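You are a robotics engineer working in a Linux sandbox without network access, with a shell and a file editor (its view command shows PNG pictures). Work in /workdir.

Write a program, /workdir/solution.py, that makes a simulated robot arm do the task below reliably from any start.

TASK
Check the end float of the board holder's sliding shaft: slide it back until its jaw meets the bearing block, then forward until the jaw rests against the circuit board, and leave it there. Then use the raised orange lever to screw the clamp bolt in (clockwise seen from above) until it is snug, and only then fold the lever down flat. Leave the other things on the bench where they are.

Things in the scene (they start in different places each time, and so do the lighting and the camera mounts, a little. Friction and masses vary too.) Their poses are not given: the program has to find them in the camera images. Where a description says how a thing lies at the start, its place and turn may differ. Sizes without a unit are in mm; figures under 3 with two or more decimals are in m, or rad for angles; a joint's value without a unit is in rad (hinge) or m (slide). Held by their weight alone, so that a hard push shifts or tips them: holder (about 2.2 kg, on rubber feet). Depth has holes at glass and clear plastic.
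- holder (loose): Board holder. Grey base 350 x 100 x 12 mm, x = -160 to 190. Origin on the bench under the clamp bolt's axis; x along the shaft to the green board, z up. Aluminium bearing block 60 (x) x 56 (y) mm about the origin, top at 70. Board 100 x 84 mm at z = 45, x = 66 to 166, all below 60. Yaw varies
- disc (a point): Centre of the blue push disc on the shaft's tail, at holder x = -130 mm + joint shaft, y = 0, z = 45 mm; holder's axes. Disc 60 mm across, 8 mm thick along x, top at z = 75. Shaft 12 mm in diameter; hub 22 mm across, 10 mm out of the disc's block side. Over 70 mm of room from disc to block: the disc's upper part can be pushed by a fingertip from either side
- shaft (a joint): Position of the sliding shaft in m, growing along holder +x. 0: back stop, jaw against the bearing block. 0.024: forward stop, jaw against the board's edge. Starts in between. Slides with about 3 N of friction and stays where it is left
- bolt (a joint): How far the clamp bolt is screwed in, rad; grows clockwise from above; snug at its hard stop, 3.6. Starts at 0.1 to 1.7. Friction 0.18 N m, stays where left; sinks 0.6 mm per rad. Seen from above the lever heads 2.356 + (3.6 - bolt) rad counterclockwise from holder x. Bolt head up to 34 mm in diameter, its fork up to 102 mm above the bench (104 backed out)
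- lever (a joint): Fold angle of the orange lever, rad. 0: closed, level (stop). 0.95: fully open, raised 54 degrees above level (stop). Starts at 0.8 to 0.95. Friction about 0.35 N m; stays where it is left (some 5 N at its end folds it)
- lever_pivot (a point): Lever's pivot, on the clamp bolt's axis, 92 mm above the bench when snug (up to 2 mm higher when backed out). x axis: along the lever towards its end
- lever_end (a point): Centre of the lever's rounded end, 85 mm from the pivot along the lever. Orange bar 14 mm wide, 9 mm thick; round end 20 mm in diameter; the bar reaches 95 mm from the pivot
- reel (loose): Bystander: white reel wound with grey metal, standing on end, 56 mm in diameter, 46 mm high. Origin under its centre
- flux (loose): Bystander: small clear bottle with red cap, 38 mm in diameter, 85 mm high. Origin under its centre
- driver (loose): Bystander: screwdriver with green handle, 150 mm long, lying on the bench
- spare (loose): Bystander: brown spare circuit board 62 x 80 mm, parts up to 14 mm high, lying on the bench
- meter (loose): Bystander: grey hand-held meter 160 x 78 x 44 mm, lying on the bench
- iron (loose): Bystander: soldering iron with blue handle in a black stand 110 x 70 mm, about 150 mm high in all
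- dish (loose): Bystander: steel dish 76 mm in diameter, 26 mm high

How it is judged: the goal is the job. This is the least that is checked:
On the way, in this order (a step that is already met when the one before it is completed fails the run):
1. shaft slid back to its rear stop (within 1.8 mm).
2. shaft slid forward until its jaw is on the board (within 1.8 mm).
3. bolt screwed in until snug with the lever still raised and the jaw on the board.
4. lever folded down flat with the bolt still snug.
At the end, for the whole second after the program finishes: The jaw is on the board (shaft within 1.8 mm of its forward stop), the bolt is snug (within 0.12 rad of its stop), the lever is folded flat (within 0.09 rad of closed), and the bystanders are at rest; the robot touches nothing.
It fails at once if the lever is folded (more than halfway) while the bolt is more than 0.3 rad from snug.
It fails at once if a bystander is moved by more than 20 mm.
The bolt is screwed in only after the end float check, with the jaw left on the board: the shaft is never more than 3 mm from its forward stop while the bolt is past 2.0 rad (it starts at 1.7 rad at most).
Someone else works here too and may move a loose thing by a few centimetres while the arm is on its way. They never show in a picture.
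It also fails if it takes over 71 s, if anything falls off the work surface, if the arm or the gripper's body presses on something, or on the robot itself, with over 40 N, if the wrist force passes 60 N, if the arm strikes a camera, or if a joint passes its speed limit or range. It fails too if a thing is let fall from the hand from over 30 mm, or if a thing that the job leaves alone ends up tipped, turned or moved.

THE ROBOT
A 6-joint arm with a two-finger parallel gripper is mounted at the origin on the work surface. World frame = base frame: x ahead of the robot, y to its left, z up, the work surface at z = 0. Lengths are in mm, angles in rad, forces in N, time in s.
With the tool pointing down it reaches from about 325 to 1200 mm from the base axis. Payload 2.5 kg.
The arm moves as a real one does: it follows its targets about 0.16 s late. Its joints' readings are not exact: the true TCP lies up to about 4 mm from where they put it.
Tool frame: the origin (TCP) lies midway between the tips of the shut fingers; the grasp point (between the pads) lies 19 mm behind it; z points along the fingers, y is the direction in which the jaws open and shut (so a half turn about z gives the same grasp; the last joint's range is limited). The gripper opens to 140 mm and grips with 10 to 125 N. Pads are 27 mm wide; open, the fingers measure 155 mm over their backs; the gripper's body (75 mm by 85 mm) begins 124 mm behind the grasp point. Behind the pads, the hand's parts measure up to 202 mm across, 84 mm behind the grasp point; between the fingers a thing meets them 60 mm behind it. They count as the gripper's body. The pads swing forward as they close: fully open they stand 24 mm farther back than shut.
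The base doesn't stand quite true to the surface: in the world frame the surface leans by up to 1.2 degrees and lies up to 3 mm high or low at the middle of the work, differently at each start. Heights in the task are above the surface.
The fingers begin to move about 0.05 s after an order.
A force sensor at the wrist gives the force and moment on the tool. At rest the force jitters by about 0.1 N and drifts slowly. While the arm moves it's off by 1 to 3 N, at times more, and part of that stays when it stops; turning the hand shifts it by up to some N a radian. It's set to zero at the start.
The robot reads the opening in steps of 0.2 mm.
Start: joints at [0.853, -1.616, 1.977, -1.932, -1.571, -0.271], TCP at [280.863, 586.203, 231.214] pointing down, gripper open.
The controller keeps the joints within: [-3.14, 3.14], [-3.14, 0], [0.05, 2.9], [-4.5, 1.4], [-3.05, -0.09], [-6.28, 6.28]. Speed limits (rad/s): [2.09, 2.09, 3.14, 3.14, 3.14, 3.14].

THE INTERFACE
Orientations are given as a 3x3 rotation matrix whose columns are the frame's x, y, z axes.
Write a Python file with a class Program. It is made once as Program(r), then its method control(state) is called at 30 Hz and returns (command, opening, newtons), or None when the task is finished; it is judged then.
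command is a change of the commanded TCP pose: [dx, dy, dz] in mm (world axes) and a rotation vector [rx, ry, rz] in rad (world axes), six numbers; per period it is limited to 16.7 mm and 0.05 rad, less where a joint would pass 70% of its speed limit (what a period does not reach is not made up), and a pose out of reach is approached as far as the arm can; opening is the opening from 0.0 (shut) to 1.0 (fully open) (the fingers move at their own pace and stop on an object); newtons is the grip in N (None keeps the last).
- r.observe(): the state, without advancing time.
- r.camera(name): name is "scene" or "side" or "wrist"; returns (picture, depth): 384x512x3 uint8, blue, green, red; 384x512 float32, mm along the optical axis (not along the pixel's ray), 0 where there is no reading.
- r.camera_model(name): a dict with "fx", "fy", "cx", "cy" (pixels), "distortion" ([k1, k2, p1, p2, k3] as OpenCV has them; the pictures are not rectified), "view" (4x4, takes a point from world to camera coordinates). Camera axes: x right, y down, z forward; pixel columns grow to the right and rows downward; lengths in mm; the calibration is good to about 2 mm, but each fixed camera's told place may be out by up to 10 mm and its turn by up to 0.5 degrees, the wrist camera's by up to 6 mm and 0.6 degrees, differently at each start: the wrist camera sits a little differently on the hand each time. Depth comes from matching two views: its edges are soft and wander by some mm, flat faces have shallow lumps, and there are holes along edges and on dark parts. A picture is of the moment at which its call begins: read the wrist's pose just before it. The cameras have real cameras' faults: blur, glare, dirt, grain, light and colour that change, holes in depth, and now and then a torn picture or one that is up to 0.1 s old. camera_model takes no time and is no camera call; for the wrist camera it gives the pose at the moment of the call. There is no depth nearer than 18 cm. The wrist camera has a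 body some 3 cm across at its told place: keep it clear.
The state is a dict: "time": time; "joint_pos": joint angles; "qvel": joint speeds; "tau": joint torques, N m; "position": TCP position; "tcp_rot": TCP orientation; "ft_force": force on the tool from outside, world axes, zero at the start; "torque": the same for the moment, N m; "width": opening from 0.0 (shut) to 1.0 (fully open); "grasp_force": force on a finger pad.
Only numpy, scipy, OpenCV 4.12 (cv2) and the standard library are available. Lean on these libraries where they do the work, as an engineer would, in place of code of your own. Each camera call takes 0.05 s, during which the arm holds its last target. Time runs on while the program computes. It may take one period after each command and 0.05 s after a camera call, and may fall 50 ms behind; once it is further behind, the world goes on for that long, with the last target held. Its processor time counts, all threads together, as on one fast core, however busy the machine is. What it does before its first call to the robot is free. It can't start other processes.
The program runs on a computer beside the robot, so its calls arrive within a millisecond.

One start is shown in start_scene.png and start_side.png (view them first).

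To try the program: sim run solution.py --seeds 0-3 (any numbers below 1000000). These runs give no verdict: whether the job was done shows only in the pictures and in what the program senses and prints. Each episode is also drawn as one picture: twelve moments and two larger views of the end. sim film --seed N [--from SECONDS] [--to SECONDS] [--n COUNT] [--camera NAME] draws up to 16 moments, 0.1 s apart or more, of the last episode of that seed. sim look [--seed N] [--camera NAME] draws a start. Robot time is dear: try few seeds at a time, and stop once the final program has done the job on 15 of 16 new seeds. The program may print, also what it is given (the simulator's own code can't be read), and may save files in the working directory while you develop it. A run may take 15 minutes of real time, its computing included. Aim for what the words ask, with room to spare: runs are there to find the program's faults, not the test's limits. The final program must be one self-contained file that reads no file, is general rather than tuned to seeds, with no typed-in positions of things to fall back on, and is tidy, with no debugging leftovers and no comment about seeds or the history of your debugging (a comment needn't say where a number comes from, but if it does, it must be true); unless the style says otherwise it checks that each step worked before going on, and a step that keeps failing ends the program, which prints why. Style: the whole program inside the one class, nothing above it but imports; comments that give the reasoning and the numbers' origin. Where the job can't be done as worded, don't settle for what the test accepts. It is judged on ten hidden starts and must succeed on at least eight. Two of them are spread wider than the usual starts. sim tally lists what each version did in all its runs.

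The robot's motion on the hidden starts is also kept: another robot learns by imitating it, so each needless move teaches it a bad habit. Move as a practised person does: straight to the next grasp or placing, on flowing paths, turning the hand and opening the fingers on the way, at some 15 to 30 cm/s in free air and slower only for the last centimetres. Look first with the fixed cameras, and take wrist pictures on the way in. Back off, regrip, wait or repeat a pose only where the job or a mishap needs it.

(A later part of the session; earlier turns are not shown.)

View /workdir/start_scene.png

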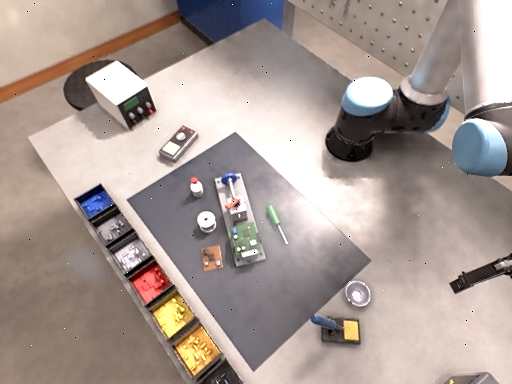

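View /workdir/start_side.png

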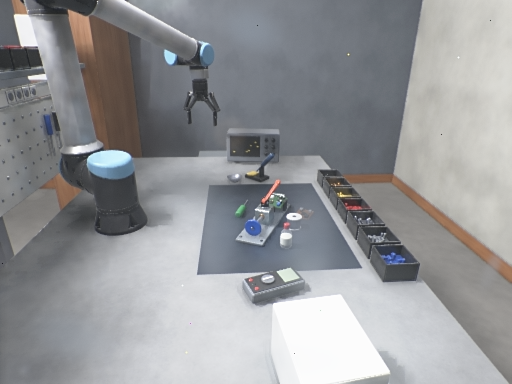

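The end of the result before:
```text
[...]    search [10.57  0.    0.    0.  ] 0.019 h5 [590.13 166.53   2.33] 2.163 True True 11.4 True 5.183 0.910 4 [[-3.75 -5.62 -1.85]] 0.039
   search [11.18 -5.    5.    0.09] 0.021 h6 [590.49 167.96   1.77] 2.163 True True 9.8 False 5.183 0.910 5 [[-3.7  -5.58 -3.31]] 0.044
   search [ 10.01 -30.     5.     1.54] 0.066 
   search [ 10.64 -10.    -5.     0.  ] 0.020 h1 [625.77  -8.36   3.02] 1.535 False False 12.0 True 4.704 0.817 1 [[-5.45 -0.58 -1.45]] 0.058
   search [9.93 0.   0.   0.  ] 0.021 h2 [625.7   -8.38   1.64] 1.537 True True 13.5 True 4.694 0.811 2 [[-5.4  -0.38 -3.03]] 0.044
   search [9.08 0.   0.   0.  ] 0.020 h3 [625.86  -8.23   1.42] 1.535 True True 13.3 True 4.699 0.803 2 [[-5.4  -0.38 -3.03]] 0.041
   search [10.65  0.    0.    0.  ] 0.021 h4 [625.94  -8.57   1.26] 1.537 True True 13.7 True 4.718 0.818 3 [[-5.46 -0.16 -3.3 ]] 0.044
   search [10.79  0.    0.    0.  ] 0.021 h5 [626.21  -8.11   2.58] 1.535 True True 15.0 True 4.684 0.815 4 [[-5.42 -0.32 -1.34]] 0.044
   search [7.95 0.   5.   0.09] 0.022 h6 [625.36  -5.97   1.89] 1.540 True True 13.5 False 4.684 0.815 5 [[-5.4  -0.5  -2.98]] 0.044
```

```bash
cd /workdir; cat > devtail.py <<'E'

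import pickle, os
Base=Program
class Program(Base):
    def __init__(s,r):
        s.log=[]; s.pics=[]; s.lines=[]
        np.set_printoptions(precision=1,suppress=True,linewidth=200)
        class W:
            observe=staticmethod(r.observe); camera_model=staticmethod(r.camera_model)
            def camera(_,n):
                st=r.observe(); m=r.camera_model(n); p,d=r.camera(n); s.pics.append((n,p,d,m,st)); return p,d
        super().__init__(W())
    def look(s):
        super().look()
        print(' look %.2f'%s.state['time'],s.origin,'yaw %.3f'%s.yaw,'conf',int(s.confirmed),'shaft',int(s.saw_shaft),'%.1f'%s.shaft,'lever',int(s.saw_lever),'%.3f %.3f'%(s.heading or 0,s.fold or 0),len(s.mount_errors),np.array(s.mount_errors[-1:]))
    def follow(s,*a,**k):
        f=yield from super().follow(*a,**k)
        if f: h=s.here(); print(' felt %.2f'%s.state['time'],h[:3],'%.3f'%(h[3]+np.pi),'dz flat %.1f'%(h[2]-96.5))
        return f
    def control(s,st):
        c=super().control(st)
        s.log.append((st,s.target.copy(),s.to_holder(s.measured()),s.axes()))
        if c is None:
            n='d/r%d.pkl'%abs(s.pics[0][3]['view'][2,3]*100); print(n); pickle.dump(dict(log=s.log,pics=s.pics),open(n,'wb'))
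        return c
E
cat > go.sh <<'E'
cat solution.py devtail.py > dev.py; sim run dev.py --seeds $1
E
cat > plot.py <<'E'
import pickle,sys,numpy as np,cv2
L=pickle.load(open(sys.argv[1],'rb'))['log']
t=np.array([l[0]['time'] for l in L]); H=np.array([l[2] for l in L]); P=np.array([l[0]['position'] for l in L])
F=np.array([l[0]['ft_force']@l[3] for l in L]); M=np.array([l[0]['torque'] for l in L]); G=np.array([np.array([-m[1],m[0],0])/.25@l[3] for m,l in zip(M,L)])
h=H[:,3]+np.pi; tan=lambda F:-F[:,0]*np.sin(h)+F[:,1]*np.cos(h); rad=lambda F:F[:,0]*np.cos(h)+F[:,1]*np.sin(h)
v=np.r_[0,np.linalg.norm(np.diff(P,axis=0),axis=1)/np.diff(t)]
W=1800
def pan(ys,lo,hi,g,name):
    im=np.full((260,W,3),255,'u1'); X=lambda t_:(t_/t[-1]*(W-1)).astype(int); Y=lambda y:((hi-y)/(hi-lo)*259).astype(int)
    for y in np.arange(np.ceil(lo/g)*g,hi,g): cv2.line(im,(0,int(Y(y))),(W,int(Y(y))),(215,)*3); cv2.putText(im,'%g'%y,(0,int(Y(y))),0,.4,(0,0,0))
    for x in np.arange(0,t[-1],1.): cv2.line(im,(int(X(x)),0),(int(X(x)),260),(215,)*3); cv2.putText(im,'%g'%x,(int(X(x)),255),0,.4,(0,0,0))
    for y,c in zip(ys,[(0,0,220),(0,150,0),(220,0,0),(0,0,0)]): cv2.polylines(im,[np.c_[X(t),Y(y)].astype('i4')],False,c,1,cv2.LINE_AA)
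    cv2.putText(im,name,(60,15),0,.5,(0,0,0)); return im
cv2.imwrite('a.png',np.vstack([pan([H[:,0],H[:,1],H[:,2],h*40],-150,260,50,'xyz h'),pan([v],0,330,50,'v'),pan(F.T,-14,14,2,'F'),pan(G.T[:2],-14,14,2,'tip xy'),pan([tan(G),rad(G),tan(F)],-10,12,2,'tan rad Ftan')]))
E
sh go.sh 0-1
```

```text
seed 0: ran (24.6 s, 0.07 s of it while the program computed)
  peaks (forces smoothed over 0.04 s; joint_speed as a share of its limit): {'wrist_N': 10.11, 'joint_speed': 0.36}
  printed:
     look 3.18 [583.8 -67.8   4.1] yaw 1.181 conf 0 shaft 0 12.0 lever 0 0.000 0.000 1 [[-4.5 -0.3 -3. ]]
     look 3.73 [582.2 -71.2   3.1] yaw 1.181 conf 1 shaft 1 14.1 lever 1 4.397 0.886 2 [[-4.6 -0.1 -3.8]]
     look 4.02 [582.  -71.5  -3.2] yaw 1.180 conf 0 shaft 1 13.9 lever 1 4.397 0.885 3 [[-4.5  0.1 -4.1]]
     look 4.53 [582.2 -71.1   3.1] yaw 1.181 conf 0 shaft 1 13.9 lever 1 4.394 0.887 4 [[-4.7  0.2 -0.8]]
     look 5.02 [582.2 -71.1   3.5] yaw 1.180 conf 1 shaft 1 14.2 lever 1 4.399 0.886 5 [[-4.6 -0.2 -2.5]]
     felt 6.77 [-136.5    0.1   64. ] 4.712 dz flat -32.5
     felt 7.27 [-123.9    0.1   64. ] 4.712 dz flat -32.5
    check_end_float: the forward stop was not felt where it should be
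     look 8.93 [581.9 -71.8   3.7] yaw 1.183 conf 1 shaft 1 2.5 lever 1 4.406 0.888 6 [[-4.6 -0.1 -2. ]]
     look 9.42 [581.9 -71.4   3.3] yaw 1.181 conf 1 shaft 1 2.1 lever 1 4.398 0.886 7 [[-4.5 -0.  -4.1]]
     look 9.70 [581.7 -71.3  -7.5] yaw 1.179 conf 0 shaft 1 2.2 lever 1 4.407 0.887 8 [[-4.7  0.1 -1.2]]
     look 10.25 [581.9 -71.1   3.8] yaw 1.183 conf 0 shaft 1 2.6 lever 1 4.405 0.887 9 [[-4.6 -0.1 -0.6]]
     look 10.80 [581.9 -71.3   3.7] yaw 1.181 conf 1 shaft 1 2.6 lever 1 4.410 0.888 10 [[-4.6  0.2 -2.9]]
     felt 12.22 [-136.3    0.    64. ] 4.712 dz flat -32.5
     felt 13.58 [-99.5  -0.2  64.2] 4.712 dz flat -32.3
    End float: 24.8 mm
     look 15.05 [582.8 -71.7   4.4] yaw 1.176 conf 1 shaft 1 23.9 lever 1 4.396 0.890 11 [[-4.5 -0.1 -3. ]]
     felt 19.00 [-48.5  28.8 147.3] 2.288 dz flat 50.8
     look 19.50 [581.5 -68.8  10. ] yaw 1.187 conf 0 shaft 1 25.9 lever 1 2.341 0.892 11 [[-4.5 -0.1 -3. ]]
     look 20.08 [581.4 -69.5   4.7] yaw 1.182 conf 0 shaft 1 25.7 lever 1 2.360 0.890 12 [[-4.3 -0.1 -1.3]]
     look 20.53 [581.5 -70.3   4.4] yaw 1.180 conf 1 shaft 1 26.0 lever 1 2.342 0.891 13 [[-4.3 -0.4 -1.2]]
     felt 22.62 [-67.4  66.7  93.7] 2.356 dz flat -2.8
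     look 23.25 [581.4 -70.3   4.5] yaw 1.181 conf 1 shaft 1 25.9 lever 1 2.347 -0.009 14 [[-4.2 -0.  -3.7]]
    Done: jaw on the board, bolt snug, lever flat.
    d/r133572.pkl
seed 1: ran (18.47 s, 0.07 s of it while the program computed)
  peaks (forces smoothed over 0.04 s; joint_speed as a share of its limit): {'wrist_N': 11.25, 'joint_speed': 0.4}
  printed:
     look 3.02 [594.5 162.2   0.5] yaw 2.192 conf 0 shaft 1 10.2 lever 1 5.143 0.927 1 [[-3.7 -5.6 -2.4]]
     look 3.57 [591.6 163.9  -5.4] yaw 2.180 conf 0 shaft 1 9.9 lever 1 5.188 0.924 2 [[-3.9 -5.7 -2.7]]
     look 3.85 [590.  166.6  -5.5] yaw 2.165 conf 1 shaft 1 9.8 lever 1 5.191 0.924 3 [[-3.9 -5.7 -1.1]]
     felt 5.60 [-136.9    0.1   63.9] 4.713 dz flat -32.6
     felt 6.90 [-100.1   -0.1   64.1] 4.712 dz flat -32.4
    End float: 24.8 mm
     look 8.50 [591.2 169.    0.8] yaw 2.171 conf 0 shaft 1 24.3 lever 1 5.183 0.932 4 [[-3.9 -5.4 -3.1]]
     look 9.02 [590.8 169.2   0.9] yaw 2.165 conf 1 shaft 1 23.5 lever 1 5.153 0.929 5 [[-3.7 -6.  -1.8]]
     felt 13.53 [-47.   26.8 149.7] 2.287 dz flat 53.2
     look 14.03 [590.  166.6   1.2] yaw 2.164 conf 1 shaft 1 25.4 lever 1 2.356 0.926 6 [[-4.1 -5.9 -1.5]]
     felt 16.48 [-67.8  66.9  92.9] 2.356 dz flat -3.6
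     look 17.12 [589.8 166.8   0.6] yaw 2.164 conf 1 shaft 1 25.7 lever 1 2.339 -0.009 7 [[-3.5 -5.7 -3. ]]
    Done: jaw on the board, bolt snug, lever flat.
    d/r130149.pkl
seed 0 drawn, picture: /workdir/pics/film_14_0.png
seed 1 drawn, picture: /workdir/pics/film_14_1.png
2 run
```

```bash
cd /workdir; python3 plot.py d/r130149.pkl; cp a.png b.png;  python3 plot.py d/r133572.pkl
```

View /workdir/a.png

View /workdir/b.png

View /workdir/pics/film_14_0.png

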